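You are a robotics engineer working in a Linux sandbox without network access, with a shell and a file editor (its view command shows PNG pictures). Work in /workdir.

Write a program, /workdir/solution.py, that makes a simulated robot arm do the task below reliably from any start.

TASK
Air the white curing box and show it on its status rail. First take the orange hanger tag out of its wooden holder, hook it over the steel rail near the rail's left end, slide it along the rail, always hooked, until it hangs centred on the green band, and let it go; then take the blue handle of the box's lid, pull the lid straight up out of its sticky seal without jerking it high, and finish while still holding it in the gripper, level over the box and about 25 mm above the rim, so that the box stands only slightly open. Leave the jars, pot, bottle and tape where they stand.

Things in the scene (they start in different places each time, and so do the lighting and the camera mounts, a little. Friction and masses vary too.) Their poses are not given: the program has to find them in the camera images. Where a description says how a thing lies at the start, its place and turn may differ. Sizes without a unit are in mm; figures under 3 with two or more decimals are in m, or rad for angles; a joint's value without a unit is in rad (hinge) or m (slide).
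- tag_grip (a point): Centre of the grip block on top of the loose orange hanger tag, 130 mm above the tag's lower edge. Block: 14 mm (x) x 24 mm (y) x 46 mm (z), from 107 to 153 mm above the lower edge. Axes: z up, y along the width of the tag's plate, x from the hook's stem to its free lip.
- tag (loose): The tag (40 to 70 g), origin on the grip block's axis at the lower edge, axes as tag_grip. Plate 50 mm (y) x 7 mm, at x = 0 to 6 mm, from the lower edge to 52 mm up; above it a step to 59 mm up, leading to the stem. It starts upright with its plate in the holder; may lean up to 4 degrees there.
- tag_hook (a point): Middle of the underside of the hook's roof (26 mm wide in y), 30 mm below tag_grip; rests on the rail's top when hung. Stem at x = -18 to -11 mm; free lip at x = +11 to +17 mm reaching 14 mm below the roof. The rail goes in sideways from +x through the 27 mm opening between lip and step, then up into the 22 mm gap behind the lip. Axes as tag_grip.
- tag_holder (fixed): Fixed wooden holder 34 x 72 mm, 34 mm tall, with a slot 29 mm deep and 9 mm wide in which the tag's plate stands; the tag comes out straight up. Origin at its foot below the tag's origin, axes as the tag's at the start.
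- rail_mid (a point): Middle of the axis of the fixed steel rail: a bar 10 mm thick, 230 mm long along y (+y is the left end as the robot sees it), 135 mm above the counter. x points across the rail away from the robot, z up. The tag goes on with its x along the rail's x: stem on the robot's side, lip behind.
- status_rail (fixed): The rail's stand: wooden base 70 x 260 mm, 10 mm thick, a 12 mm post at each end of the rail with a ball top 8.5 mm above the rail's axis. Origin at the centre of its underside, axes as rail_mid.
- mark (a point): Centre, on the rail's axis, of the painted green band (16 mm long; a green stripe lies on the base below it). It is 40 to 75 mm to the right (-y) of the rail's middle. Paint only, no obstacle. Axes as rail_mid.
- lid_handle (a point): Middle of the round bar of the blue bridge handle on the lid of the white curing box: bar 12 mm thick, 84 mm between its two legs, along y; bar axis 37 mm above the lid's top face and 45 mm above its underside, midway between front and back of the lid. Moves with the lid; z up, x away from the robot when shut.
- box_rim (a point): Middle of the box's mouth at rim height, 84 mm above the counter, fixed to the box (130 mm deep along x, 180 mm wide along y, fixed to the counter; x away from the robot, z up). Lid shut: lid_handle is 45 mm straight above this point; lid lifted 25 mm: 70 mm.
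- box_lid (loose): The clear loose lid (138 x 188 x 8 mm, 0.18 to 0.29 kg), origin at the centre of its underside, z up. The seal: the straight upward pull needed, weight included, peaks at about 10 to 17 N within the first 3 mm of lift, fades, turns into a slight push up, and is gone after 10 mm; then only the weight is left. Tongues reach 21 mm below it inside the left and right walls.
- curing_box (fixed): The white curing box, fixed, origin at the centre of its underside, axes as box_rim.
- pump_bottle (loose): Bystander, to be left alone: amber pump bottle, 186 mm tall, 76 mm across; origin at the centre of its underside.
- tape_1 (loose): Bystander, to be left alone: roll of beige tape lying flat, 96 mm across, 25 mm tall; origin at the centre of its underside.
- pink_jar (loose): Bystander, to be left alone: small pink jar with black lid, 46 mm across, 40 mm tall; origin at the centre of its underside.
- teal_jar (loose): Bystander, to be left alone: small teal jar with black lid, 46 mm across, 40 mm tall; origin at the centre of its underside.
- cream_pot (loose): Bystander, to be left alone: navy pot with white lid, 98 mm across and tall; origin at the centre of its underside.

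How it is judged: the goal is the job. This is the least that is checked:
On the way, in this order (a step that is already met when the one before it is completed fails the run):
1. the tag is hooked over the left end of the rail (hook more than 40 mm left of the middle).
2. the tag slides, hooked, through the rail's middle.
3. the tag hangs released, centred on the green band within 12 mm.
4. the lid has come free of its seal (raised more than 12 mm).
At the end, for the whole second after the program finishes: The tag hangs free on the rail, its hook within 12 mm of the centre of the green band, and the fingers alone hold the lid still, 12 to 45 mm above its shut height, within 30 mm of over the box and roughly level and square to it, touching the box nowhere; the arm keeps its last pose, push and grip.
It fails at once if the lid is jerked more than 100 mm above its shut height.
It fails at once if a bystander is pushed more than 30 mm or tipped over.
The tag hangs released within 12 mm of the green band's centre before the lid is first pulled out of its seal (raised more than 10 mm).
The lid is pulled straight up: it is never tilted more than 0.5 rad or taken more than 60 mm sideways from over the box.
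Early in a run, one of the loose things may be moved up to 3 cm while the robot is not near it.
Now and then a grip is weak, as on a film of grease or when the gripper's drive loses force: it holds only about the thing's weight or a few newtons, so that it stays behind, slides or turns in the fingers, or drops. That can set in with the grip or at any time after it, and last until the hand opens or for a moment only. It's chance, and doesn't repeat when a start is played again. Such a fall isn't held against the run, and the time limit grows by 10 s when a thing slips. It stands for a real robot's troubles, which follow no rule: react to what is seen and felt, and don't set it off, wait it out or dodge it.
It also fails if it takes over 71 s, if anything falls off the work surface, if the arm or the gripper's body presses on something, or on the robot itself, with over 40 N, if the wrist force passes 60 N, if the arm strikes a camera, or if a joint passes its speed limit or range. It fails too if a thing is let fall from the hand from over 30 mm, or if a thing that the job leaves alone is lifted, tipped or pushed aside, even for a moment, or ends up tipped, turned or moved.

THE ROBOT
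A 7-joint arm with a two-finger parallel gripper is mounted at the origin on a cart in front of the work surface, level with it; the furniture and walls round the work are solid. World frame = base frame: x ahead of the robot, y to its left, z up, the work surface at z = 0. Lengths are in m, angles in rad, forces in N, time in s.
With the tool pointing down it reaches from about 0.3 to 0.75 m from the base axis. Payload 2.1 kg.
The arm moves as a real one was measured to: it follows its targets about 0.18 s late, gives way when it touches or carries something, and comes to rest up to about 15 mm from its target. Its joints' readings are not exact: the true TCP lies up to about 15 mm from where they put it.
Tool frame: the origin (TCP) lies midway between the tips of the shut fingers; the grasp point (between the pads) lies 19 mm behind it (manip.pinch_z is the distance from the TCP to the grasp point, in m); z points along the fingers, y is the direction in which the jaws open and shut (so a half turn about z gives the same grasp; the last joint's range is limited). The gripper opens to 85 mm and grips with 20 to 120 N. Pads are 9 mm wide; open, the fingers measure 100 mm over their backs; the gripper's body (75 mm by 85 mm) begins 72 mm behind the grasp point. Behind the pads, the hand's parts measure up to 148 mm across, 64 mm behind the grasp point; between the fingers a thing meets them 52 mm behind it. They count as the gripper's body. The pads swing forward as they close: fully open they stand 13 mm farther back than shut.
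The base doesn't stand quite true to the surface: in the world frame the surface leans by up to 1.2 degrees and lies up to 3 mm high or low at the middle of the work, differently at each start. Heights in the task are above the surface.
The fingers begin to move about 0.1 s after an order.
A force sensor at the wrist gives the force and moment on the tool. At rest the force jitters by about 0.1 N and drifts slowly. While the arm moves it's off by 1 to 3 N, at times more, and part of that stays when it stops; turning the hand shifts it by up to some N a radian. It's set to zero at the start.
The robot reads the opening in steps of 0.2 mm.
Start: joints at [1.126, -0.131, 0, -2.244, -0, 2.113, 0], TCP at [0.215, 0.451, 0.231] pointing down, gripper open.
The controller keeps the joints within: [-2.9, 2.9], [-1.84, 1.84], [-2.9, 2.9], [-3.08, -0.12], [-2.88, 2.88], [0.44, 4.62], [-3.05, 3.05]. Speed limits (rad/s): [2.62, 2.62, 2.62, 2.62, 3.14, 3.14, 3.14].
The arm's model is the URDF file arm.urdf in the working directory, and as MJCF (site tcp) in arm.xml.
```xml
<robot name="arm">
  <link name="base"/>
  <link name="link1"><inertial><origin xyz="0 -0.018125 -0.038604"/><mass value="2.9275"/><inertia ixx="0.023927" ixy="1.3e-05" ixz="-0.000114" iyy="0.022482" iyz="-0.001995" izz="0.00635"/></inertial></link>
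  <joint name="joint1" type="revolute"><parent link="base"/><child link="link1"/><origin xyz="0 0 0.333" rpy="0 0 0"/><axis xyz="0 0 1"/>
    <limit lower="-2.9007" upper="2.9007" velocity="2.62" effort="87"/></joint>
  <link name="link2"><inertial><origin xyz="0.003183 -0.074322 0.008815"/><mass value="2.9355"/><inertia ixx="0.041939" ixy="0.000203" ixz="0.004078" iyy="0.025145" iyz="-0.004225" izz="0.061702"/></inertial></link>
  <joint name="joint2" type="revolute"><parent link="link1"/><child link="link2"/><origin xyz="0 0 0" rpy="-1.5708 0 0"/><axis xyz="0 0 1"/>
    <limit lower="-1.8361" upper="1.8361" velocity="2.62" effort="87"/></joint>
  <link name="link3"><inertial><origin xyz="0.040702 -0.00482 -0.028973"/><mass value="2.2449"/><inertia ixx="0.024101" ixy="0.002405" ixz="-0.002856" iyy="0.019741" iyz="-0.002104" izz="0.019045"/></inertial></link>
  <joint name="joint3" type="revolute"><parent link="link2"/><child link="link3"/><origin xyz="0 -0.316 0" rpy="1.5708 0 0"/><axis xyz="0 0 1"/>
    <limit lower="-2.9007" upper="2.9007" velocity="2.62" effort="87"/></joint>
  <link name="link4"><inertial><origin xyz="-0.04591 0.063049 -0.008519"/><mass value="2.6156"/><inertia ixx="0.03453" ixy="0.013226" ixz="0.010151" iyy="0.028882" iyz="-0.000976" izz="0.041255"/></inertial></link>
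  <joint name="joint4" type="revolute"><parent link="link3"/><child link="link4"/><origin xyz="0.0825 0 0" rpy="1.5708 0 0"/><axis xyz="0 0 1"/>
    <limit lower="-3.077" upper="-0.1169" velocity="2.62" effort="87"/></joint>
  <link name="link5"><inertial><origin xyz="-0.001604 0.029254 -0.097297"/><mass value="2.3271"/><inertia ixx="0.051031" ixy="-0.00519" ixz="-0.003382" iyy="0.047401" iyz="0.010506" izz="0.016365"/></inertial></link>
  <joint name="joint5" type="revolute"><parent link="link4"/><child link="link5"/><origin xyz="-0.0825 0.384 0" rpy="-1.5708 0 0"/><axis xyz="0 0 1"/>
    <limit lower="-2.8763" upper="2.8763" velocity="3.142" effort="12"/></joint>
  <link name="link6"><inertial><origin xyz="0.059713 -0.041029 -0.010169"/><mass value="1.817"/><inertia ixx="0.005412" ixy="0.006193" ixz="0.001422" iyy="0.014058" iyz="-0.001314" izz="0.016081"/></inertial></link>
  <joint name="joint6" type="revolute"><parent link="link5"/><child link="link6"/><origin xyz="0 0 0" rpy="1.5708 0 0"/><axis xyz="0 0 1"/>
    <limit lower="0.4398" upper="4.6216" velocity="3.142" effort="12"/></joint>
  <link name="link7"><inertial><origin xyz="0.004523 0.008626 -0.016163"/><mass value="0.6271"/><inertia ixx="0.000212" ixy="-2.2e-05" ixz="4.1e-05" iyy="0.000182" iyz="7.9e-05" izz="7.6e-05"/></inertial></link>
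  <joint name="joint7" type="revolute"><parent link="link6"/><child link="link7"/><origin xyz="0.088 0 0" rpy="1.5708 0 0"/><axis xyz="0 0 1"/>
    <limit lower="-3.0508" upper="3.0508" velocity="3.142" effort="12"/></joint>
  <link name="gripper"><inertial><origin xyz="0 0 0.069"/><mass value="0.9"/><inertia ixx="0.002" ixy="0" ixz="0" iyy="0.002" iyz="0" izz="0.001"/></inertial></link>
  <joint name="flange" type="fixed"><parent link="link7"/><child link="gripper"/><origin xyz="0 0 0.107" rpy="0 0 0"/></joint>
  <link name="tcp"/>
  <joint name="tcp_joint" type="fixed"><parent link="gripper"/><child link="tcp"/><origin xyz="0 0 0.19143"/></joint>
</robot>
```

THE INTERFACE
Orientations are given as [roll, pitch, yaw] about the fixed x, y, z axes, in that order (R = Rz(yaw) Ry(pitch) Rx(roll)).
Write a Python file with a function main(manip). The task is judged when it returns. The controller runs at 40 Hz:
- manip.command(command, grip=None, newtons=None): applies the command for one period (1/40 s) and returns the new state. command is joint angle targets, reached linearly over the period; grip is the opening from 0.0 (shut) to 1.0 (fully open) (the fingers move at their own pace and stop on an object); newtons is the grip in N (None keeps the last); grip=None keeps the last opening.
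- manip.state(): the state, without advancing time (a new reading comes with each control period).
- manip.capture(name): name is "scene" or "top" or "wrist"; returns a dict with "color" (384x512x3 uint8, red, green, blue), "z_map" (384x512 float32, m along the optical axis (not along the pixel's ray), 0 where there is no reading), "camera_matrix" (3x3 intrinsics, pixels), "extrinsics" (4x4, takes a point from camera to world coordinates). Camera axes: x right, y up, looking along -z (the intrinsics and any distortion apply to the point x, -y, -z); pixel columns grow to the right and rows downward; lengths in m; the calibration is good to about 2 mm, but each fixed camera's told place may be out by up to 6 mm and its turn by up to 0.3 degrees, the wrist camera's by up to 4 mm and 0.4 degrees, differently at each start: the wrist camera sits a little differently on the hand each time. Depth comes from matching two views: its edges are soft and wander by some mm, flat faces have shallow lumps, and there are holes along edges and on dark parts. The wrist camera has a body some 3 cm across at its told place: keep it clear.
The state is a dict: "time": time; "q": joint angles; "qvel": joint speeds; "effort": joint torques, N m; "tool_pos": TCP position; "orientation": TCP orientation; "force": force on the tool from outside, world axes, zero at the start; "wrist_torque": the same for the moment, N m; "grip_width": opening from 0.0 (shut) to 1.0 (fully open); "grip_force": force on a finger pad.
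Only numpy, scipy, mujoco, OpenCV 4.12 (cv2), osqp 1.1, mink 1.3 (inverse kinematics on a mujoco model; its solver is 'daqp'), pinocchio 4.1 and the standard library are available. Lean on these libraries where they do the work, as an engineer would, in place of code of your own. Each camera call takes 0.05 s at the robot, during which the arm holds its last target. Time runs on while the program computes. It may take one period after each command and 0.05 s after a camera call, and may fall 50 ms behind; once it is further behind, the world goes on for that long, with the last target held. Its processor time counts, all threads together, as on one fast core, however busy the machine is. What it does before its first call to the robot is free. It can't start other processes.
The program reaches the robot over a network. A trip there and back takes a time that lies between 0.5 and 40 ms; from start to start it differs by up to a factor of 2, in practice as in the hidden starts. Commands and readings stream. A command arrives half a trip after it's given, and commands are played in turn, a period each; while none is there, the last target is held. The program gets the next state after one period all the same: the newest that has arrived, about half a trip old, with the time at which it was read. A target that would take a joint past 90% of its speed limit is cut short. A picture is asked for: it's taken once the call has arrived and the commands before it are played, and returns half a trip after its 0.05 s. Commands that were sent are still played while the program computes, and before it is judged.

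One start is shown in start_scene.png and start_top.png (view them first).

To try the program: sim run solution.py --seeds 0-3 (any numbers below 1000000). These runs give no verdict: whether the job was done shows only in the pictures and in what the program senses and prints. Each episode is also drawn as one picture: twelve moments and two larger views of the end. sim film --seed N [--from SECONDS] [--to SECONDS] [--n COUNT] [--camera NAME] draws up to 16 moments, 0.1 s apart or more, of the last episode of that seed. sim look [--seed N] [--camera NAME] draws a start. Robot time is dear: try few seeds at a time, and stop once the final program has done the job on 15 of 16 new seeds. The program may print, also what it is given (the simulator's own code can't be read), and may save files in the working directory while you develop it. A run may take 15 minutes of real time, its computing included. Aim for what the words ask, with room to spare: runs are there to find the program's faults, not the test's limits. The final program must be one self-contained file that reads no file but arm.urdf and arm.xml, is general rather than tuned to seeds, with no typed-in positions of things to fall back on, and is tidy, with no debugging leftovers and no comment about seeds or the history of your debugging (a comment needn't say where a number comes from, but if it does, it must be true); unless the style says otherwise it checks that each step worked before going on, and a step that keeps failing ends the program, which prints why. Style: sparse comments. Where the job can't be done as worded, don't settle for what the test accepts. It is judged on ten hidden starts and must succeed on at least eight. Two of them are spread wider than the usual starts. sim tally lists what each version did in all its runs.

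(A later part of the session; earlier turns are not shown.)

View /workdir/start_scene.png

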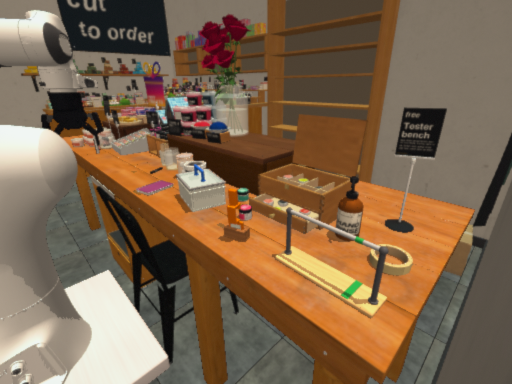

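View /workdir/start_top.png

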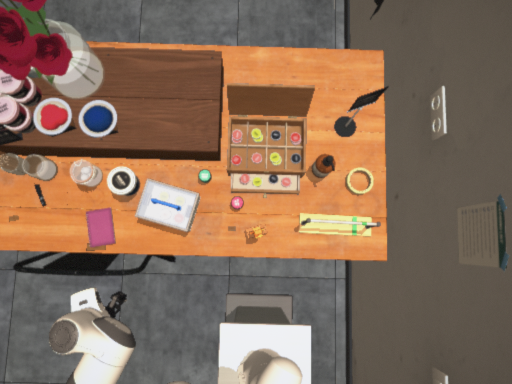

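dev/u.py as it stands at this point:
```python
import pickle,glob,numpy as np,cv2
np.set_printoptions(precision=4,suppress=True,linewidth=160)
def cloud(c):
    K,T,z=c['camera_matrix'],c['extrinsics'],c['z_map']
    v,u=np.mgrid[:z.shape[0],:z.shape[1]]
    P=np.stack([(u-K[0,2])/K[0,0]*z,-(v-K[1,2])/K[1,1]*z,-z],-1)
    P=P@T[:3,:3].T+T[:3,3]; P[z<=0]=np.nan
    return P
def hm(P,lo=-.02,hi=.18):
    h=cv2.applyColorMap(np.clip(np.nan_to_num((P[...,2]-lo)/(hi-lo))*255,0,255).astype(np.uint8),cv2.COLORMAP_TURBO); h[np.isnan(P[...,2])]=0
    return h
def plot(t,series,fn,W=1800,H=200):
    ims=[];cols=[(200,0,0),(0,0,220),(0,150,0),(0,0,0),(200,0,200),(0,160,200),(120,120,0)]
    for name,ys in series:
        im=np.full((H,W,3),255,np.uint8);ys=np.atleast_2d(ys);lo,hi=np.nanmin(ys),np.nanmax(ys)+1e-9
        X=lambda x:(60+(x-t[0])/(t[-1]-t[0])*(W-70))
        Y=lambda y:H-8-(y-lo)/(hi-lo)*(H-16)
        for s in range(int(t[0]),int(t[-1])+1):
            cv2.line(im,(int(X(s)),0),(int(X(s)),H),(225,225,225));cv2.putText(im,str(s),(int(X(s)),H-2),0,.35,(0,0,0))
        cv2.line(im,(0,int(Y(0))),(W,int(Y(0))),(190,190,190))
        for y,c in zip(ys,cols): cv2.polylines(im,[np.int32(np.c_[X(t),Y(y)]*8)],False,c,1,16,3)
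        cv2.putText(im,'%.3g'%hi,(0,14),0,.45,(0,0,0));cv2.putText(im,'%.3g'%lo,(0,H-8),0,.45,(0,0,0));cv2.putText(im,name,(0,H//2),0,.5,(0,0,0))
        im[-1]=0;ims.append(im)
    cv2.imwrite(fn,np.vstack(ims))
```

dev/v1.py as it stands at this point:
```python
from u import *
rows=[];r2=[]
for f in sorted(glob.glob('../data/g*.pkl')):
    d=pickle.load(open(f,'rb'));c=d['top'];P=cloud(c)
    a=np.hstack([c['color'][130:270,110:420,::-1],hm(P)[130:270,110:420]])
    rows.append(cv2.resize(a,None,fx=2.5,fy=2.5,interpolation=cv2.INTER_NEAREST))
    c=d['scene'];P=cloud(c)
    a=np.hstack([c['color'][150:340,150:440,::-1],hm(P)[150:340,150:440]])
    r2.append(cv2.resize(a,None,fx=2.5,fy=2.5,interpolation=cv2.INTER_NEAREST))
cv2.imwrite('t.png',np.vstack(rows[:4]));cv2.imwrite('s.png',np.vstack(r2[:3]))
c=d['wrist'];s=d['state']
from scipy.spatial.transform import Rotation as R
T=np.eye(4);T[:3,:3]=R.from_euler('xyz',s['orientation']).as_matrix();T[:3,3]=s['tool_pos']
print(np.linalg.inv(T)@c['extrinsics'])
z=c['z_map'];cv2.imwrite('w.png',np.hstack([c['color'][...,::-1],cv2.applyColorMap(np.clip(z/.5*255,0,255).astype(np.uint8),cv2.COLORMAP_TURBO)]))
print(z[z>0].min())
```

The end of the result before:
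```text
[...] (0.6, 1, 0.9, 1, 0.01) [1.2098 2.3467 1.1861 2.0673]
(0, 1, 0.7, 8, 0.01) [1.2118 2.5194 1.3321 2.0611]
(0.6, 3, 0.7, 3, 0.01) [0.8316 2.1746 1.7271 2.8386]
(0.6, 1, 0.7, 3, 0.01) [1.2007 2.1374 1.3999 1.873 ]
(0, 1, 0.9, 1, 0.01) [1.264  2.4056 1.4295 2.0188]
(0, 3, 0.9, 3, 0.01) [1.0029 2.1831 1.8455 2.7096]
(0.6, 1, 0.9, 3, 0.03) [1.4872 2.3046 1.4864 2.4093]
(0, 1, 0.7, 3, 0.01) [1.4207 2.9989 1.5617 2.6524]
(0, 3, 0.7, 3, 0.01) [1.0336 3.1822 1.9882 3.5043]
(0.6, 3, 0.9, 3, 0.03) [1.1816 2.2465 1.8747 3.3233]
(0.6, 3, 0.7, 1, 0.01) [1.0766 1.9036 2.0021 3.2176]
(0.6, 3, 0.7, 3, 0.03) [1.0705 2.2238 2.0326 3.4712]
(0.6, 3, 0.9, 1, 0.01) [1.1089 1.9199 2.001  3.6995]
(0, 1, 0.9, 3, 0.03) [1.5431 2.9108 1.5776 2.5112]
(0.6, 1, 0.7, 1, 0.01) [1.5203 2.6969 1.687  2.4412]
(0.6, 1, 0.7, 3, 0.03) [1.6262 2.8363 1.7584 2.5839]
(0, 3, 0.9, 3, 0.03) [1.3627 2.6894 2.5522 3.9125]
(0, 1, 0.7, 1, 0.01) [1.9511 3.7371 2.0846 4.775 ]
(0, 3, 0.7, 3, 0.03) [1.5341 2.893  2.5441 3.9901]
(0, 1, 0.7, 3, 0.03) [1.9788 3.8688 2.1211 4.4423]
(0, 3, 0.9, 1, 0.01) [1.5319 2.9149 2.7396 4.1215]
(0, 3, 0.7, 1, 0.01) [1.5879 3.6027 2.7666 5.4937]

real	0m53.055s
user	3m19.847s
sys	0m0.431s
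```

```bash
cd /workdir/dev; cat > v4.py <<'E'
from u import *
rows=[]
for j,f in enumerate(sorted(glob.glob('../data/f*.pkl'))):
    D,caps,log=pickle.load(open(f,'rb'));r=[]
    for k in(2,3):
        c=caps[k][0];hsv=cv2.cvtColor(c['color'],cv2.COLOR_RGB2HSV);sl=np.s_[130:270,215:320]
        r+=[c['color'][sl][...,::-1],cv2.applyColorMap(hsv[sl][...,1],cv2.COLORMAP_TURBO),hm(cloud(c))[sl]]
    rows.append(np.hstack(r))
cv2.imwrite('t.png',cv2.resize(np.vstack(rows),None,fx=3,fy=3,interpolation=0))
E
python3 v4.py; cd ..; sim film --seed 1 --from 8 --to 10 --n 2
```

View /workdir/dev/t.png

View /workdir/pics/film_9_1.png

```text
picture: /workdir/pics/part_0_1.png
```

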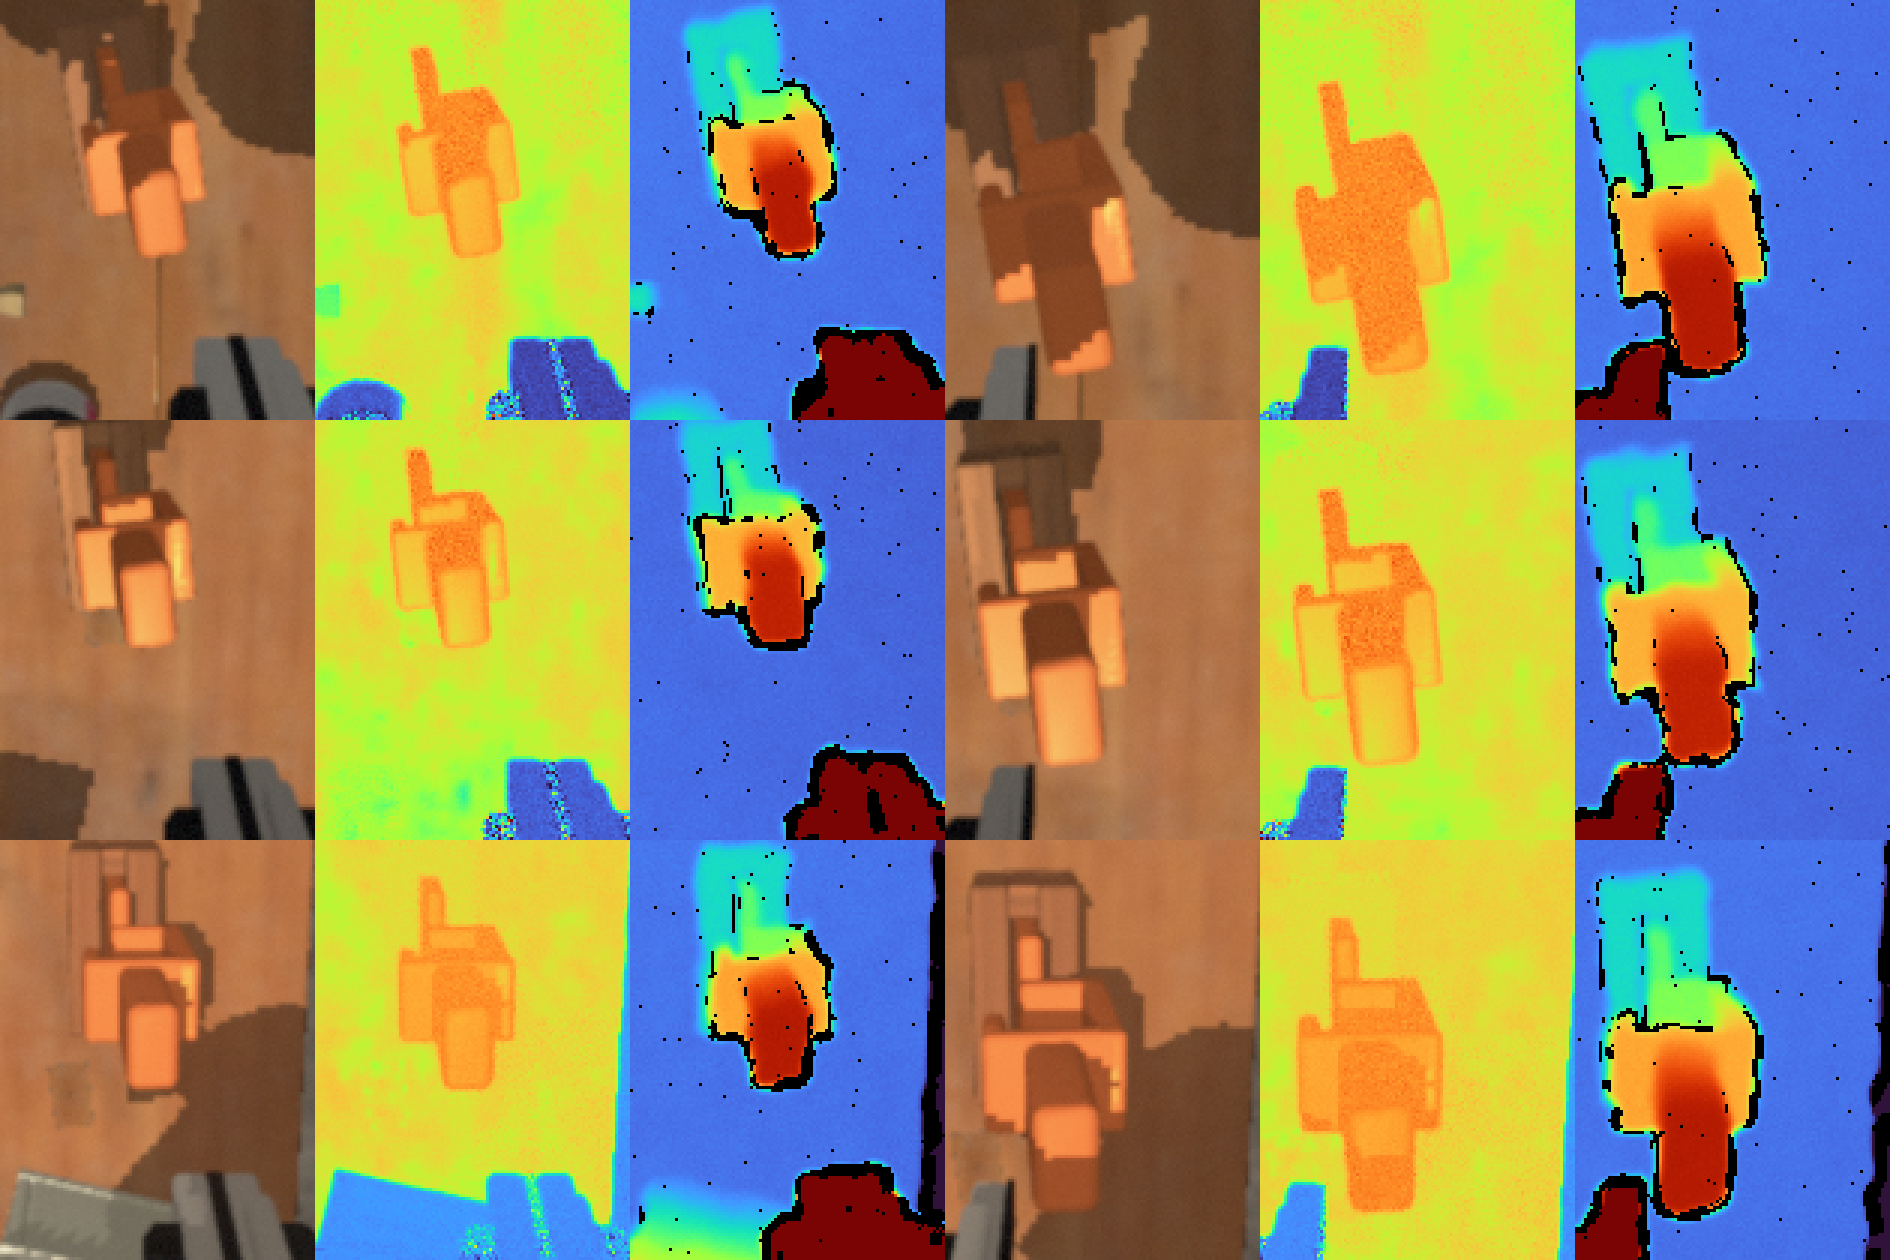

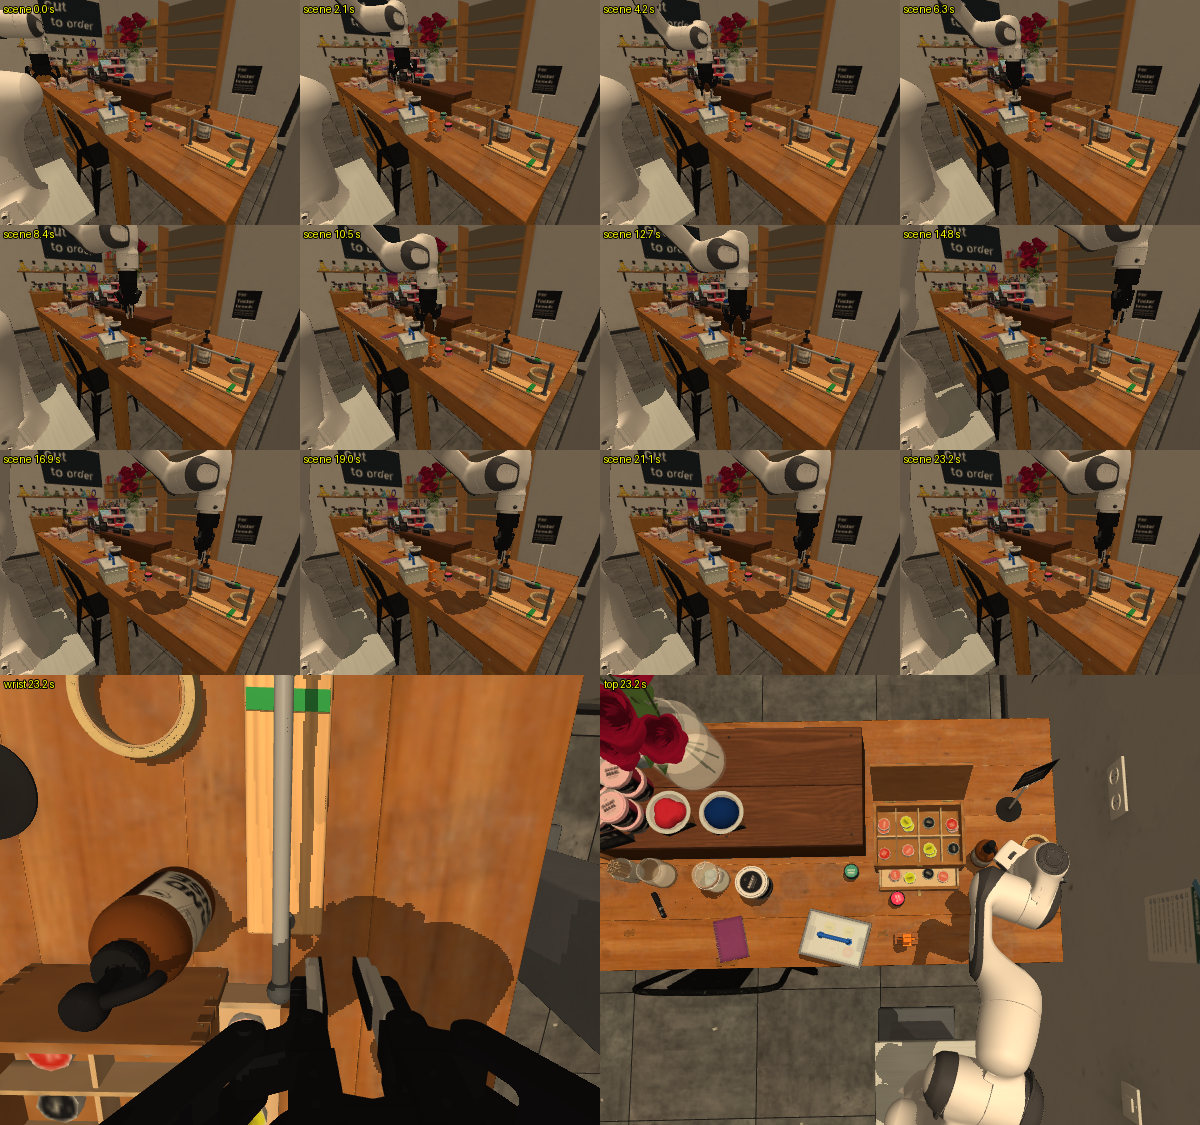

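```bash
cd /workdir; cat > dev/head.py <<'E'
"""Hangs the tag on the green band of the rail, then holds the curing box's lid slightly open.

The fixed cameras give rough places. Everything fine is measured with the wrist camera,
including the pose of what the hand holds, so that the errors of the joint readings and
of the camera's mount cancel. Poses are 4x4 matrices.
"""
from collections import deque

import cv2
import mink
import mujoco
import numpy as np
from scipy.optimize import least_squares
from scipy.spatial.transform import Rotation as Rot

DT = 1 / 40
MAX_OPENING = 0.085
UP = np.array([0.0, 0.0, 1.0])
TRAVEL_Z = 0.26
TRIES = 4

# The tag as boxes (low corner, high corner): plate, step, stem, roof, lip, grip block.
TAG_BOXES = 1e-3 * np.array([
    [[-0.5, -25, 0], [6.5, 25, 52]],
    [[-18, -13, 52], [6.5, 13, 59]],
    [[-18, -13, 59], [-11, 13, 100]],
    [[-18, -13, 100], [17, 13, 107]],
    [[11, -13, 86], [17, 13, 100]],
    [[-7, -12, 107], [7, 12, 153]]])
TAG_OPENING, TAG_HOOK, TAG_GRIP, TAG_TOP = 0.0725, 0.100, 0.130, 0.153
RAIL_RADIUS, RAIL_HALF, RAIL_HEIGHT, BALL_RADIUS = 0.005, 0.115, 0.135, 0.0085
HOOK_ON_Y = 0.072
HANDLE_OVER_LID, HANDLE_HEIGHT = 0.037, 0.129
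LID_LIFT, LID_WEIGHT = 0.026, 2.3

# Hand pointing down a thing's z axis, jaws along its x, camera on its right.
HAND_DOWN = np.array([[0.0, 1, 0, 0], [1, 0, 0, 0], [0, 0, -1, 0], [0, 0, 0, 1]])


class Failed(Exception):
    """A step cannot be completed."""


def make_pose(position, rotation=Rot.identity()):
    pose = np.eye(4)
    pose[:3, :3], pose[:3, 3] = rotation.as_matrix(), position
    return pose


def shift(x=0.0, y=0.0, z=0.0):
    return make_pose([x, y, z])


def upright(position, yaw):
    return make_pose(position, Rot.from_euler("z", yaw))


def frame(position, y_axis, z_axis):
    """Pose with the given y axis and its z as near to z_axis as that allows."""
    y, x = unit(y_axis), unit(np.cross(y_axis, z_axis))
    return make_pose(position, Rot.from_matrix(np.c_[x, y, np.cross(x, y)]))


def unit(vector):
    return vector / np.linalg.norm(vector)


def yaw_of(pose):
    return np.arctan2(-pose[0, 1], pose[1, 1])


def inv(pose):
    return np.linalg.inv(pose)


def local(pose, points):
    return (points - pose[:3, 3]) @ pose[:3, :3]


def turn_between(a, b):
    return Rot.from_matrix(a[:3, :3].T @ b[:3, :3]).as_rotvec()


def main_axis(points):
    """Direction of greatest spread, pointing to the robot's left."""
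    axis = np.linalg.eigh(np.cov(points.T))[1][:, -1]
    return axis if axis[1] > 0 else -axis


def thin(points, count):
    return points[::len(points) // count + 1]


E
cat > dev/see.py <<'E'
class View:
    """One picture as world points and colour masks."""

    def __init__(self, shot):
        k, depth = shot["camera_matrix"], shot["z_map"]
        self.camera, self.eye = shot["extrinsics"], shot["extrinsics"][:3, 3]
        rows, cols = np.indices(depth.shape)
        rays = np.dstack([(cols - k[0, 2]) / k[0, 0], (k[1, 2] - rows) / k[1, 1], -np.ones(depth.shape)])
        self.rays = rays @ self.camera[:3, :3].T
        self.points = self.eye + self.rays * depth[..., None]
        self.valid = depth > 0
        filled = np.where(self.valid, depth, cv2.medianBlur(depth, 5))
        self.smooth = self.valid & (cv2.morphologyEx(filled, cv2.MORPH_GRADIENT, np.ones((3, 3))) < 0.008)
        hue, self.sat, self.val = cv2.split(cv2.cvtColor(shot["color"], cv2.COLOR_RGB2HSV))
        self.orange = (hue > 4) & (hue < 24) & (self.sat > 135) & (self.val > 45)
        self.green = (hue > 48) & (hue < 78) & (self.sat > 90) & (self.val > 35)
        self.blue = (hue > 98) & (hue < 122) & (self.sat > 115) & (self.val > 40)
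        self.grey = (self.sat < 85) & (self.val > 30)

    def within(self, pose, low, high):
        p = local(pose, self.points)
        return self.valid & ((p > low) & (p < high)).all(-1)

    def blobs(self, mask, least):
        count, labels, stats, _ = cv2.connectedComponentsWithStats(mask.astype(np.uint8))
        return [labels == i for i in range(1, count) if stats[i, cv2.CC_STAT_AREA] >= least]

    def in_reach(self, low, high):
        x, y, z = np.moveaxis(self.points, -1, 0)
        return self.valid & (x > 0.2) & (np.hypot(x, y) < 0.82) & (z > low) & (z < high)


def spot_tag(scene):
    """Rough place of the standing tag: the tallest slim thing of pure orange."""
    mask = scene.orange & (scene.sat > 195) & scene.in_reach(0.045, 0.18)
    best, place = 0.0, None
    for blob in scene.blobs(mask, 25):
        points = scene.points[blob]
        centre = np.median(points, axis=0)
        slim = points[np.linalg.norm(points[:, :2] - centre[:2], axis=1) < 0.03]
        score = len(np.unique(np.round(slim[:, 2] / 0.005))) * (scene.sat[blob].mean() - 190)
        if score > best:
            best, place = score, centre
    return place


def spot_mark(views):
    """Rough place of the green band, from the band or from the stripe below it."""
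    for view in views:
        blobs = view.blobs(view.green & view.in_reach(-0.03, 0.16), 8)
        if blobs:
            x, y, _ = np.median(view.points[max(blobs, key=np.sum)], axis=0)
            return np.array([x, y, RAIL_HEIGHT])
    return None


def spot_handle(views):
    """Rough place of the handle: blue, at the handle's height, with white round it."""
    for view in views:
        for blob in sorted(view.blobs(view.blue & view.in_reach(0.07, 0.16), 12), key=np.sum, reverse=True):
            around = cv2.dilate(blob.astype(np.uint8), np.ones((9, 9))).astype(bool) & ~blob
            if np.mean((view.grey & (view.val > 90))[around]) > 0.3:
                x, y, _ = np.median(view.points[blob], axis=0)
                return np.array([x, y, HANDLE_HEIGHT])
    return None


def tag_faces(eye):
    """The faces of the tag's boxes that look towards a point in the tag's frame, as flat boxes."""
    faces = []
    for box in TAG_BOXES:
        for axis in range(3):
            for side, sign in ((0, -1), (1, 1)):
                if sign * (eye[axis] - box[side, axis]) > 0:
                    face = box.copy()
                    face[:, axis] = box[side, axis]
                    faces.append(face)
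    return np.array(faces)


def fit_tag(points, eye, guess, slack, rounds=20):
    """Fits the tag to points. slack: expected error of the guess about its x, y, z, in rad.

    Returns the pose and the share of the points that lie on it.
    """
    pivot = shift(z=TAG_HOOK)
    faces = tag_faces(local(guess, eye))
    points = local(guess @ pivot, points)

    def distances(x):
        p = (Rot.from_rotvec(x[3:]).apply(points - x[:3], inverse=True) + pivot[:3, 3])[:, None]
        gap = p - np.clip(p, faces[:, 0], faces[:, 1])
        return np.sqrt(np.einsum("nfi,nfi->nf", gap, gap).min(axis=1))

    x = least_squares(lambda x: np.r_[distances(x) / 0.002, x[3:] / slack], np.zeros(6), max_nfev=rounds,
                      loss=lambda z: robust(z, len(points)), x_scale=[1, 1, 1, 20, 20, 20], ftol=1e-3).x
    pose = guess @ pivot @ make_pose(x[:3], Rot.from_rotvec(x[3:])) @ inv(pivot)
    return pose, np.mean(distances(x) < 0.002)


def robust(z, count):
    """Cauchy loss on the first count residuals, squares on the rest."""
    rho = np.array([np.log1p(z), 1 / (1 + z), -1 / (1 + z) ** 2])
    rho[0, count:], rho[1, count:], rho[2, count:] = z[count:], 1, 0
    return rho


def find_standing_tag(view, near):
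    """The tag, roughly upright, within some cm of a point on the counter."""
    mask = view.orange & view.smooth & view.within(make_pose(near), [-0.07, -0.07, 0.05], [0.07, 0.07, 0.21])
    points = view.points[mask]
    if len(points) < 150:
        return None
    top = np.median(points[points[:, 2] > np.percentile(points[:, 2], 98) - 0.004], axis=0)
    points = points[(np.linalg.norm(points[:, :2] - top[:2], axis=1) < 0.04) & (points[:, 2] > top[2] - 0.11)]
    fits = [fit_tag(thin(points, 120), view.eye, upright(top - TAG_TOP * UP, yaw), 0.1, 8)
            for yaw in np.arange(6) * np.pi / 3]
    pose, share = fit_tag(thin(points, 500), view.eye, max(fits, key=lambda fit: fit[1])[0], 0.1)
    return pose if share > 0.6 else None


def track_tag(view, guess, slack=0.1):
    """The tag near where it is expected, or None."""
    mask = view.orange & view.smooth & view.within(guess, [-0.03, -0.05, 0.035], [0.03, 0.05, 0.165])
    if mask.sum() < 150:
        return None
    points = thin(view.points[mask], 400)
    pose, share = fit_tag(points, view.eye, guess, slack)
    if share < 0.75:
        starts = [guess @ make_pose([0, 0, TAG_GRIP - drop], Rot.from_euler("x", roll)) @ shift(z=-TAG_GRIP)
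                  for drop in (0.0, 0.02) for roll in (-0.35, 0.0, 0.35)]
        fits = [fit_tag(thin(points, 120), view.eye, start, slack, 10) for start in starts]
        pose, share = fit_tag(points, view.eye, max(fits, key=lambda fit: fit[1])[0], slack)
    return pose if share > 0.6 else None


def fit_bar(view, points, radius):
    """A point on the axis of a round bar seen from one side, and its direction."""
    keep = points
    for limit in (2.5 * radius, 1.6 * radius, 1.3 * radius):
        centre, axis = np.median(keep, axis=0), main_axis(keep)
        keep = points[np.linalg.norm(np.cross(points - centre, axis), axis=1) < limit]
        if len(keep) < 30:
            return None
    centre, axis = keep.mean(axis=0), main_axis(keep)
    to_eye = unit(np.cross(axis, np.cross(view.eye - centre, axis)))
    return frame(centre - 0.8 * radius * to_eye, axis, UP)


def band_offset(view, rail):
    """Place of the green band along the rail, or None unless all of it shows."""
    along = local(rail, view.points[view.green & view.within(rail, [-0.008, -0.2, -0.008], [0.008, 0.2, 0.012])])
    if len(along) < 40:
        return None
    low, high = np.percentile(along[:, 1], [3, 97])
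    return (low + high) / 2 if 0.013 < high - low < 0.019 else None


def survey_rail(view, near):
    """rail_mid and the band's place along it, from a view of the whole rail."""
    mask = (view.grey | view.green) & view.within(make_pose(near), [-0.13, -0.12, -0.035], [0.13, 0.26, 0.035])
    mask = cv2.morphologyEx(mask.astype(np.uint8), cv2.MORPH_CLOSE, np.ones((5, 5))).astype(bool)
    for blob in view.blobs(mask, 300):
        if (blob & view.green).sum() < 30:
            continue
        points = view.points[blob & view.smooth]
        rail = fit_bar(view, points, RAIL_RADIUS)
        if rail is None:
            continue
        bar = local(rail, view.points[blob & view.within(rail, [-0.01, -0.3, -0.003], [0.01, 0.3, 0.012])])
        right, left = np.percentile(bar[:, 1], [0.2, 99.8])
        rail = rail @ shift(y=(left + right) / 2)
        mark = band_offset(view, rail)
        if mark is not None and abs((left - right) / 2 - RAIL_HALF - BALL_RADIUS) < 0.008:
            return rail, mark
    return None


def track_rail(view, rail, mark):
    """Corrects rail_mid with the part of the rail that shows beside the hand."""
    below_camera = local(rail, view.eye)[1]
    low, high = max(below_camera - 0.06, -0.1), min(below_camera + 0.05, 0.1)
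    mask = (view.grey | view.green) & view.smooth & view.within(rail, [-0.016, low, -0.012], [0.016, high, 0.016])
    bar = fit_bar(view, view.points[mask], RAIL_RADIUS) if mask.sum() > 100 else None
    if bar is None:
        return rail
    x, _, z = local(rail, bar[:3, 3])
    rail = rail @ shift(x, 0, z)
    seen = band_offset(view, rail)
    return rail if seen is None else rail @ shift(y=seen - mark)


def fit_lid_face(view, lid):
    """The pose of lid_handle, with height and tilt corrected to the lid's top face."""
    face = view.grey & view.smooth & (view.val > 55) & ~view.within(lid, [-0.018, -0.065, -1], [0.018, 0.065, 1])
    mask = face & view.within(lid, [-0.055, -0.08, -0.08], [0.055, 0.08, -0.018])
    if mask.sum() < 500:
        return None
    p = local(lid, thin(view.points[mask], 1500))
    design = np.c_[p[:, :2], np.ones(len(p))]
    a, b, c = least_squares(lambda w: design @ w - p[:, 2], [0, 0, np.median(p[:, 2])],
                            lambda w: design, loss="soft_l1", f_scale=0.001).x
    return lid @ frame([0, 0, c + HANDLE_OVER_LID], np.array([0, 1, b]), np.array([-a, -b, 1]))


def find_lid(view, near):
    """The pose of lid_handle, from a view of the whole handle."""
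    points = view.points[view.blue & view.smooth & view.within(make_pose(near), [-0.09, -0.1, -0.04], [0.09, 0.1, 0.06])]
    if len(points) < 200:
        return None
    bar = fit_bar(view, points[points[:, 2] > np.percentile(points[:, 2], 90) - 0.018], 0.006)
    if bar is None:
        return None
    p = local(bar, points)
    right, left = np.percentile(p[p[:, 2] > -0.004, 1], [0.5, 99.5])
    return fit_lid_face(view, bar @ shift(y=(left + right) / 2)) if left - right > 0.08 else None


E
cat > dev/t1.py <<'E'
from u import *
import time
exec(open('head.py').read());exec(open('see.py').read())
def draw(im,c,pose,boxes=TAG_BOXES,col=(0,255,0),s=3):
    K,T=c['camera_matrix'],inv(c['extrinsics'])@pose
    for b in boxes:
        C=np.array([[b[i,0],b[j,1],b[k,2],1] for i in(0,1) for j in(0,1) for k in(0,1)])@T.T
        uv=np.c_[K[0,2]+K[0,0]*C[:,0]/-C[:,2],K[1,2]+K[1,1]*C[:,1]/C[:,2]]
        uv=np.int32(((uv+.5)*s-.5)*8)
        for i in range(8):
            for m in(1,2,4):
                if not i&m:cv2.line(im,tuple(map(int,uv[i])),tuple(map(int,uv[i|m])),col,1,16,3)
def big(c,s=3):return cv2.resize(c['color'][...,::-1],None,fx=s,fy=s,interpolation=cv2.INTER_CUBIC)
def sh(T):return None if T is None else np.r_[T[:3,3]*1e3,Rot.from_matrix(T[:3,:3]).as_euler('xyz',degrees=True)].round(1)
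if __name__=='__main__':
  for f in sorted(glob.glob('../data/g*.pkl')):
    D=pickle.load(open(f,'rb'));s,t=View(D['scene']),View(D['top']);print(spot_tag(s),spot_mark([s]),spot_mark([t]),spot_handle([t]),spot_handle([s]))
  ims=[]
  for f in sorted(glob.glob('../data/f*.pkl')):
    D,caps,log=pickle.load(open(f,'rb'));s,t=View(D['scene']),View(D['top']);t0=time.time();V=[View(c[0]) for c in caps];print('view',(time.time()-t0)/len(V))
    tg,mk,hd=spot_tag(s),spot_mark([s]),spot_handle([t]);r=[]
    for k in(0,1):print('lid',sh(find_lid(V[k],hd)))
    for k in(2,3):
        t0=time.time();T=find_standing_tag(V[k],tg*[1,1,0]);print('tag',sh(T),sh(T@shift(z=.13)),time.time()-t0);im=big(caps[k][0]);draw(im,caps[k][0],T);r.append(im[390:810,645:960])
    ims.append(np.vstack(r))
    R=survey_rail(V[5],mk);print('rail',R and (sh(R[0]),R[1]))
    if R:
      for k in(6,8,10):print(sh(track_rail(V[k],*R)))
  cv2.imwrite('t.png',np.hstack(ims))
E
cd dev; OMP_NUM_THREADS=1 python3 t1.py
```

View /workdir/dev/t.png

```text
[0.4507 0.0488 0.1053] [ 0.6145 -0.3586  0.135 ] [0.6717 0.23   0.135 ] None [0.4617 0.2473 0.129 ]
[0.4627 0.0783 0.1011] [ 0.4677 -0.3221  0.135 ] [0.684  0.2089 0.135 ] [0.5817 0.3286 0.129 ] [0.5724 0.3001 0.129 ]
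[ 0.5054 -0.0886  0.1129] [ 0.4531 -0.3003  0.135 ] [ 0.4362 -0.3067  0.135 ] [0.5216 0.3432 0.129 ] [0.5303 0.3886 0.129 ]
[ 0.5372 -0.072   0.1092] [ 0.5164 -0.3465  0.135 ] [0.6833 0.2074 0.135 ] [0.5763 0.3311 0.129 ] [0.5725 0.2932 0.129 ]
[0.4456 0.137  0.104 ] [ 0.4612 -0.2906  0.135 ] [0.6521 0.2292 0.135 ] [0.5015 0.3478 0.129 ] [0.506  0.3583 0.129 ]
[ 0.4441 -0.087   0.1112] [ 0.5925 -0.2757  0.135 ] [ 0.5724 -0.2758  0.135 ] [0.5169 0.3334 0.129 ] [0.5245 0.3702 0.129 ]
view 0.06107269633900036
lid [581.1 333.  142.    0.8  -1.6  -3.6]
lid [579.  333.2 142.    0.8  -1.6  -3.2]
tag [558.8 -65.2  12.9   0.8  -4.2   9.5] [549.8 -68.6 142.5   0.8  -4.2   9.5] 0.174879789352417
tag [558.9 -65.3  13.    0.   -3.3   9.1] [551.5 -66.5 142.8   0.   -3.3   9.1] 0.2062854766845703
rail (array([ 531.2, -287.1,  141.9,   -0.5,    0. ,   -0.1]), np.float64(-0.06358363431241026))
[ 530.9 -287.1  142.6   -0.5    0.    -0.1]
[ 530.6 -287.1  142.5   -0.5    0.    -0.1]
[ 530.5 -287.1  142.6   -0.5    0.    -0.1]
view 0.054627266797152435
lid [584.2 325.4 138.5   1.1  -1.2 -14.9]
lid [583.  326.3 138.2   1.1  -1.2 -14.9]
tag [488.4  80.9   9.5   0.8  -3.8   4.2] [479.9  78.5 139.2   0.8  -3.8   4.2] 0.2709217071533203
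tag [485.6  81.    9.2   0.3  -2.8   3.8] [479.2  79.9 139.    0.3  -2.8   3.8] 0.22223901748657227
rail None
view 0.022413123737681995
lid None
lid None
tag [470.4  53.8  12.8  -0.3  -2.5   0.8] [464.8  54.3 142.7  -0.3  -2.5   0.8] 0.26357221603393555
tag [472.3  55.3  12.9   0.2  -1.9  -3.7] [467.9  55.1 142.8   0.2  -1.9  -3.7] 0.24525237083435059
rail (array([ 627.5, -295. ,  143.3,   -1.3,    0. ,   -0.7]), np.float64(-0.06958989559188815))
[ 627.  -294.9  143.6   -1.3    0.    -0.7]
[ 627.  -294.9  143.7   -1.3    0.    -0.7]
[ 626.9 -294.9  143.6   -1.3    0.    -0.7]
```

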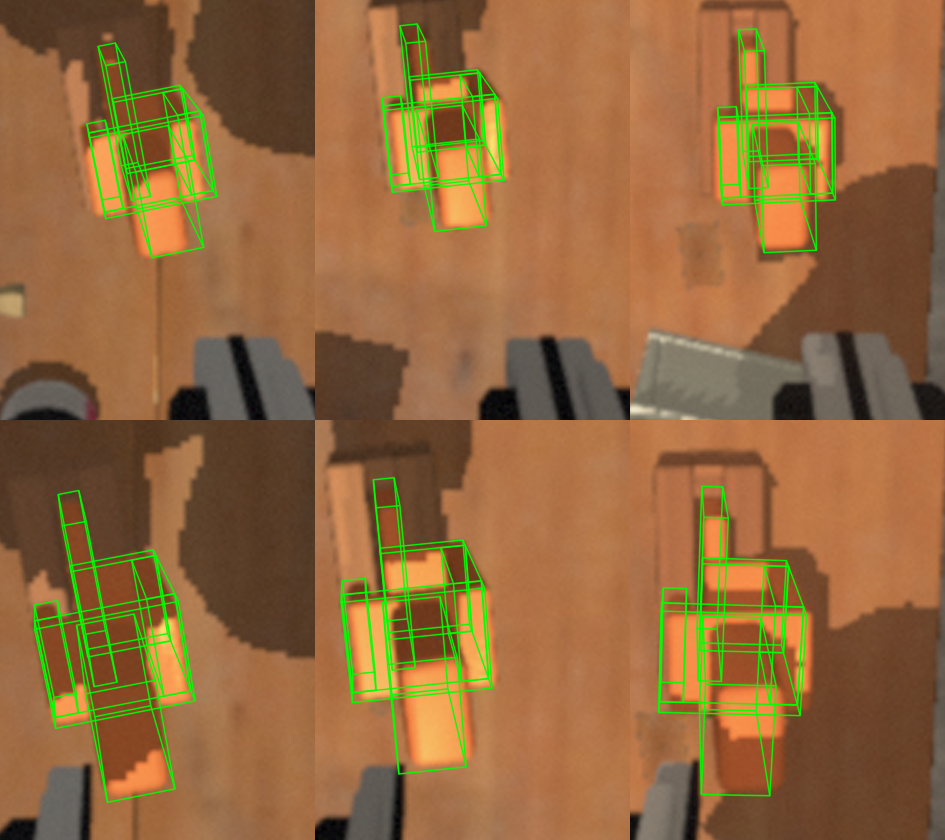

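```bash
cd /workdir/dev; python3 - <<'E'
s=open('see.py').read()
a=s.index('class View');b=s.index('def spot_tag')
s='''class View:
    """One picture as world points and colour masks."""

    def __init__(self, shot):
        self.k, self.camera, depth = shot["camera_matrix"], shot["extrinsics"], shot["z_map"]
        self.eye = self.camera[:3, 3]
        self.rays = cv2.transform(PIXELS, self.camera[:3, :3] @ np.diag([1, -1, -1]) @ inv(self.k))
        self.points = cv2.transform(self.rays * depth[..., None], np.c_[np.eye(3), self.eye])
        self.valid = depth > 0
        filled = np.where(self.valid, depth, cv2.medianBlur(depth, 5))
        self.smooth = self.valid & (cv2.morphologyEx(filled, cv2.MORPH_GRADIENT, np.ones((3, 3))) < 0.008)
        hue, self.sat, self.val = cv2.split(cv2.cvtColor(shot["color"], cv2.COLOR_RGB2HSV))
        self.warm = (hue > 4) & (hue < 35) & (self.sat > 70) & (self.val > 35)
        self.orange = self.warm & (hue < 24) & (self.sat > 135)
        self.green = (hue > 48) & (hue < 74) & (self.sat > 95) & (self.val > 35)
        self.blue = (hue > 98) & (hue < 122) & (self.sat > 115) & (self.val > 40)
        self.grey = (self.sat < 85) & (self.val > 30)

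    def project(self, points):
        p = (local(self.camera, points) * [1, -1, -1]) @ self.k.T
        return p[..., :2] / p[..., 2:]

    def within(self, pose, low, high):
        p = cv2.transform(self.points, inv(pose)[:3])
        return self.valid & (cv2.inRange(p, np.array(low, float), np.array(high, float)) > 0)

    def in_reach(self, low, high):
        x, y, z = np.moveaxis(self.points, -1, 0)
        return self.valid & (x > 0.2) & (np.hypot(x, y) < 0.82) & (z > low) & (z < high)


def blobs(mask, least):
    """The connected parts of a mask, largest first."""
    count, labels, stats, _ = cv2.connectedComponentsWithStats(mask.astype(np.uint8))
    areas = stats[:, cv2.CC_STAT_AREA]
    return [labels == i for i in np.argsort(-areas) if i > 0 and areas[i] >= least]


def grow(mask, size):
    return cv2.dilate(mask.astype(np.uint8), np.ones((size, size))) > 0


def sample(image, pixels):
    return map_coordinates(image, [pixels[..., 1], pixels[..., 0]], float, order=1)


'''+s[b:]
s=s.replace('scene.blobs','blobs').replace('view.blobs','blobs')
a=s.index('def spot_mark');b=s.index('def tag_faces')
s=s[:a]+'''def spot_mark(views):
    """Rough place of the green band, from the band or from the stripe below it."""
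    for view in views:
        for low, high in ((0.1, 0.16), (-0.03, 0.03)):
            for blob in blobs(view.green & view.in_reach(low, high), 12):
                x, y, _ = np.median(view.points[blob], axis=0)
                return np.array([x, y, RAIL_HEIGHT])
    return None


def spot_handle(views):
    """Rough place of the handle: blue, with the white lid round it."""
    for view in views:
        lid = view.grey & (view.val > 90) & view.in_reach(0.06, 0.15)
        for blob in blobs(view.blue & grow(lid, 9), 20):
            if np.mean(lid[grow(blob, 11) & ~blob]) > 0.3:
                ray = view.rays[blob].mean(axis=0)
                return view.eye + ray * (HANDLE_HEIGHT - view.eye[2]) / ray[2]
    return None


'''+s[b:]
a=s.index('def fit_tag');b=s.index('def find_standing_tag')
s=s[:a]+'''def tag_outline(view, pose):
    """Points on the tag's outline, with the pixel and normal of the colour edge next to each."""
    corners = np.array([[box[side, range(3)] for side in product((0, 1), repeat=3)] for box in TAG_BOXES])
    pixels = view.project(local(inv(pose), corners)).astype(np.float32)
    shape = np.zeros(view.valid.shape, np.uint8)
    points, normals = [], []
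    for box, pixel in zip(corners, pixels):
        hull = cv2.convexHull(pixel, returnPoints=False).ravel()
        cv2.fillConvexPoly(shape, np.int32(pixel[hull] * 16), 1, shift=4)
        for a, b in zip(hull, np.roll(hull, -1)):
            du, dv = pixel[b] - pixel[a]
            for share in np.arange(2, np.hypot(du, dv) - 1, 2) / np.hypot(du, dv):
                points.append(box[a] + share * (box[b] - box[a]))
                normals.append(unit(np.array([dv, -du])))
    points, normals = np.reshape(points, (-1, 3)), np.reshape(normals, (-1, 2))
    steps = np.arange(-4.5, 4.6, 0.5)
    lines = view.project(local(inv(pose), points))[:, None] + steps[:, None] * normals[:, None]
    profile = sample(cv2.GaussianBlur(view.sat.astype(np.float32), (0, 0), 0.9), lines)
    drop = profile[:, :-2] - profile[:, 2:]
    keep = ((sample(shape, lines[:, -4:]).max(axis=1) < 0.1) & (drop.max(axis=1) > 3)
            & (sample(view.warm.astype(np.uint8), lines).min(axis=1) > 0.5))
    edges = lines[np.arange(len(lines)), drop.argmax(axis=1) + 1]
    return points[keep], edges[keep], normals[keep]


def fit_tag(view, points, guess, slack, rounds=15, outline=False):
    """Fits the tag to depth points and, if asked, to its outline in the colour picture.

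    slack is the expected error of the guess about its axes, in rad.
    Returns the pose and the share of the points that lie on it.
    """
    faces = tag_faces(local(guess, view.eye))
    rim, edges, normals = tag_outline(view, guess) if outline else (np.zeros((0, 3)), 0, 0)
    count = len(points) + len(rim)

    def pose_of(x):
        return guess @ make_pose(x[:3] + TAG_HOOK * UP, Rot.from_rotvec(x[3:])) @ shift(z=-TAG_HOOK)

    def distances(pose):
        p = local(pose, points)[:, None]
        gap = p - np.clip(p, faces[:, 0], faces[:, 1])
        return np.sqrt(np.einsum("nfi,nfi->nf", gap, gap).min(axis=1))

    def residuals(x):
        pose = pose_of(x)
        off_edge = ((view.project(local(inv(pose), rim)) - edges) * normals).sum(axis=1)
        return np.r_[distances(pose) / 0.002, off_edge, x[3:] / slack]

    def cauchy_on_data(z):
        rho = np.array([np.log1p(z), 1 / (1 + z), -1 / (1 + z) ** 2])
        rho[0, count:], rho[1, count:], rho[2, count:] = z[count:], 1, 0
        return rho

    pose = pose_of(least_squares(residuals, np.zeros(6), loss=cauchy_on_data, max_nfev=rounds,
                                 x_scale=np.repeat([0.005, 0.1], 3), ftol=1e-3).x)
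    return pose, np.mean(distances(pose) < 0.0025)


def best_tag(view, points, guesses, slack):
    """Refines the guess that fits best. None if the points aren't the tag."""
    if len(points) < 150:
        return None
    fits = [fit_tag(view, thin(points, 120), guess, slack, 10) for guess in guesses]
    pose, share = max(fits, key=lambda fit: fit[1])
    for _ in range(2):
        pose, share = fit_tag(view, thin(points, 300), pose, slack, outline=True)
    return pose if share > 0.65 else None


'''+s[b:]
a=s.index('    fits = [fit_tag(thin(points, 120), view.eye, upright');b=s.index('def fit_bar')
s=s[:a]+'''    return best_tag(view, points, [upright(top - TAG_TOP * UP, k * np.pi / 3) for k in range(6)], 0.1)


def track_tag(view, guess, slack=0.1):
    """The tag near where it is expected, perhaps slid down or swung sideways. None if it isn't there."""
    points = view.points[view.orange & view.smooth & view.within(guess, [-0.03, -0.06, 0.035], [0.03, 0.06, 0.165])]
    pose = best_tag(view, points, [guess], slack)
    if pose is None or np.linalg.norm((pose - guess) @ [0, 0, TAG_HOOK, 1]) > 0.006:
        slipped = [guess @ make_pose((TAG_GRIP - drop) * UP, Rot.from_euler("x", roll)) @ shift(z=-TAG_GRIP)
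                   for drop in (0.0, 0.02) for roll in (-0.35, 0.0, 0.35)]
        pose = best_tag(view, points, slipped, slack)
    return pose


'''+s[b:]
s=s.replace('''        right, left = np.percentile(bar[:, 1], [0.2, 99.8])
        rail = rail @ shift(y=(left + right) / 2)
''','''        rail = rail @ shift(y=np.percentile(bar[:, 1], 99.8) - BALL_RADIUS - RAIL_HALF)
''').replace("abs((left - right) / 2 - RAIL_HALF - BALL_RADIUS) < 0.008","-0.09 < mark < -0.025")
open('see.py','w').write(s)
h=open('head.py').read()
h=h.replace("deque\n","deque\nfrom itertools import product\n").replace("from scipy.opt","from scipy.ndimage import map_coordinates\nfrom scipy.opt").replace("TRAVEL_Z =","PIXELS = np.dstack([*np.meshgrid(range(512), range(384)), np.ones((384, 512))]).astype(np.float32)\nTRAVEL_Z =")
open('head.py','w').write(h)
E
OMP_NUM_THREADS=1 python3 t1.py
```

View /workdir/dev/t.png

```text
[0.4507 0.0488 0.1053] [ 0.6248 -0.3552  0.135 ] [ 0.6048 -0.3505  0.135 ] [0.4604 0.271  0.129 ] [0.4537 0.2375 0.129 ]
[0.4627 0.0783 0.1011] [ 0.4699 -0.3207  0.135 ] [ 0.4635 -0.323   0.135 ] [0.5805 0.3265 0.129 ] [0.5611 0.31   0.129 ]
[ 0.5054 -0.0886  0.1129] [ 0.4555 -0.297   0.135 ] [ 0.4347 -0.3069  0.135 ] [0.5203 0.3389 0.129 ] [0.4968 0.31   0.129 ]
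[ 0.5372 -0.072   0.1092] [ 0.5285 -0.3439  0.135 ] [ 0.5133 -0.3417  0.135 ] [0.5754 0.3322 0.129 ] [0.5789 0.3404 0.129 ]
[0.4456 0.137  0.104 ] [ 0.4625 -0.2914  0.135 ] [ 0.4359 -0.2914  0.135 ] [0.5005 0.3441 0.129 ] [0.4876 0.3225 0.129 ]
[ 0.4441 -0.087   0.1112] [ 0.5956 -0.2737  0.135 ] [ 0.5721 -0.2763  0.135 ] [0.5154 0.3311 0.129 ] [0.5062 0.3147 0.129 ]
view 0.03924562714316628
lid [581.  333.  142.    0.8  -1.6  -3.6]
lid [579.  333.2 142.    0.8  -1.6  -3.2]
tag [561.1 -65.7  12.9   0.5  -3.8   7.7] [552.7 -68.  142.6   0.5  -3.8   7.7] 0.3705427646636963
tag [559.9 -64.4  13.    0.5  -3.7   8.6] [551.9 -66.8 142.8   0.5  -3.7   8.6] 0.3692038059234619
rail (array([ 531.2, -294.1,  141.9,   -0.5,    0. ,   -0.1]), np.float64(-0.05659349610096538))
[ 530.9 -294.1  142.6   -0.5    0.    -0.1]
[ 530.6 -294.1  142.6   -0.5    0.    -0.1]
[ 530.5 -294.1  142.6   -0.5    0.    -0.1]
view 0.02819249846718528
lid [584.2 325.4 138.5   1.1  -1.2 -14.9]
lid [583.  326.3 138.2   1.1  -1.2 -14.9]
tag [486.5  81.5   9.5   1.1  -3.9   4.3] [477.9  78.4 139.1   1.1  -3.9   4.3] 0.37343573570251465
tag [485.6  82.8   9.3   1.2  -3.7   5.2] [477.5  79.4 139.    1.2  -3.7   5.2] 0.3054203987121582
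rail (array([ 475.4, -278.4,  136.2,   -0.2,    0. ,    0.4]), np.float64(-0.054418718156451606))
[ 474.9 -278.5  136.7   -0.2    0.     0.4]
[ 475.  -278.4  136.7   -0.2    0.     0.4]
[ 474.8 -278.5  136.7   -0.2    0.     0.4]
view 0.016876394098455257
lid [477.9 266.5 137.3   0.3  -0.4 -15.6]
lid None
tag [ 470.6   54.5   13.    -0.1    2.1 -179.6] [ 465.9   54.3  142.9   -0.1    2.1 -179.6] 0.2937438488006592
tag [472.   56.3  12.9   0.7  -2.9  -0.1] [465.5  54.8 142.7   0.7  -2.9  -0.1] 0.35278940200805664
rail (array([ 627.4, -298.1,  143.4,   -1.3,    0. ,   -0.7]), np.float64(-0.06648785599622918))
[ 626.9 -298.1  143.7   -1.3    0.    -0.7]
[ 626.9 -298.   143.8   -1.3    0.    -0.7]
[ 626.9 -298.   143.7   -1.3    0.    -0.7]
```

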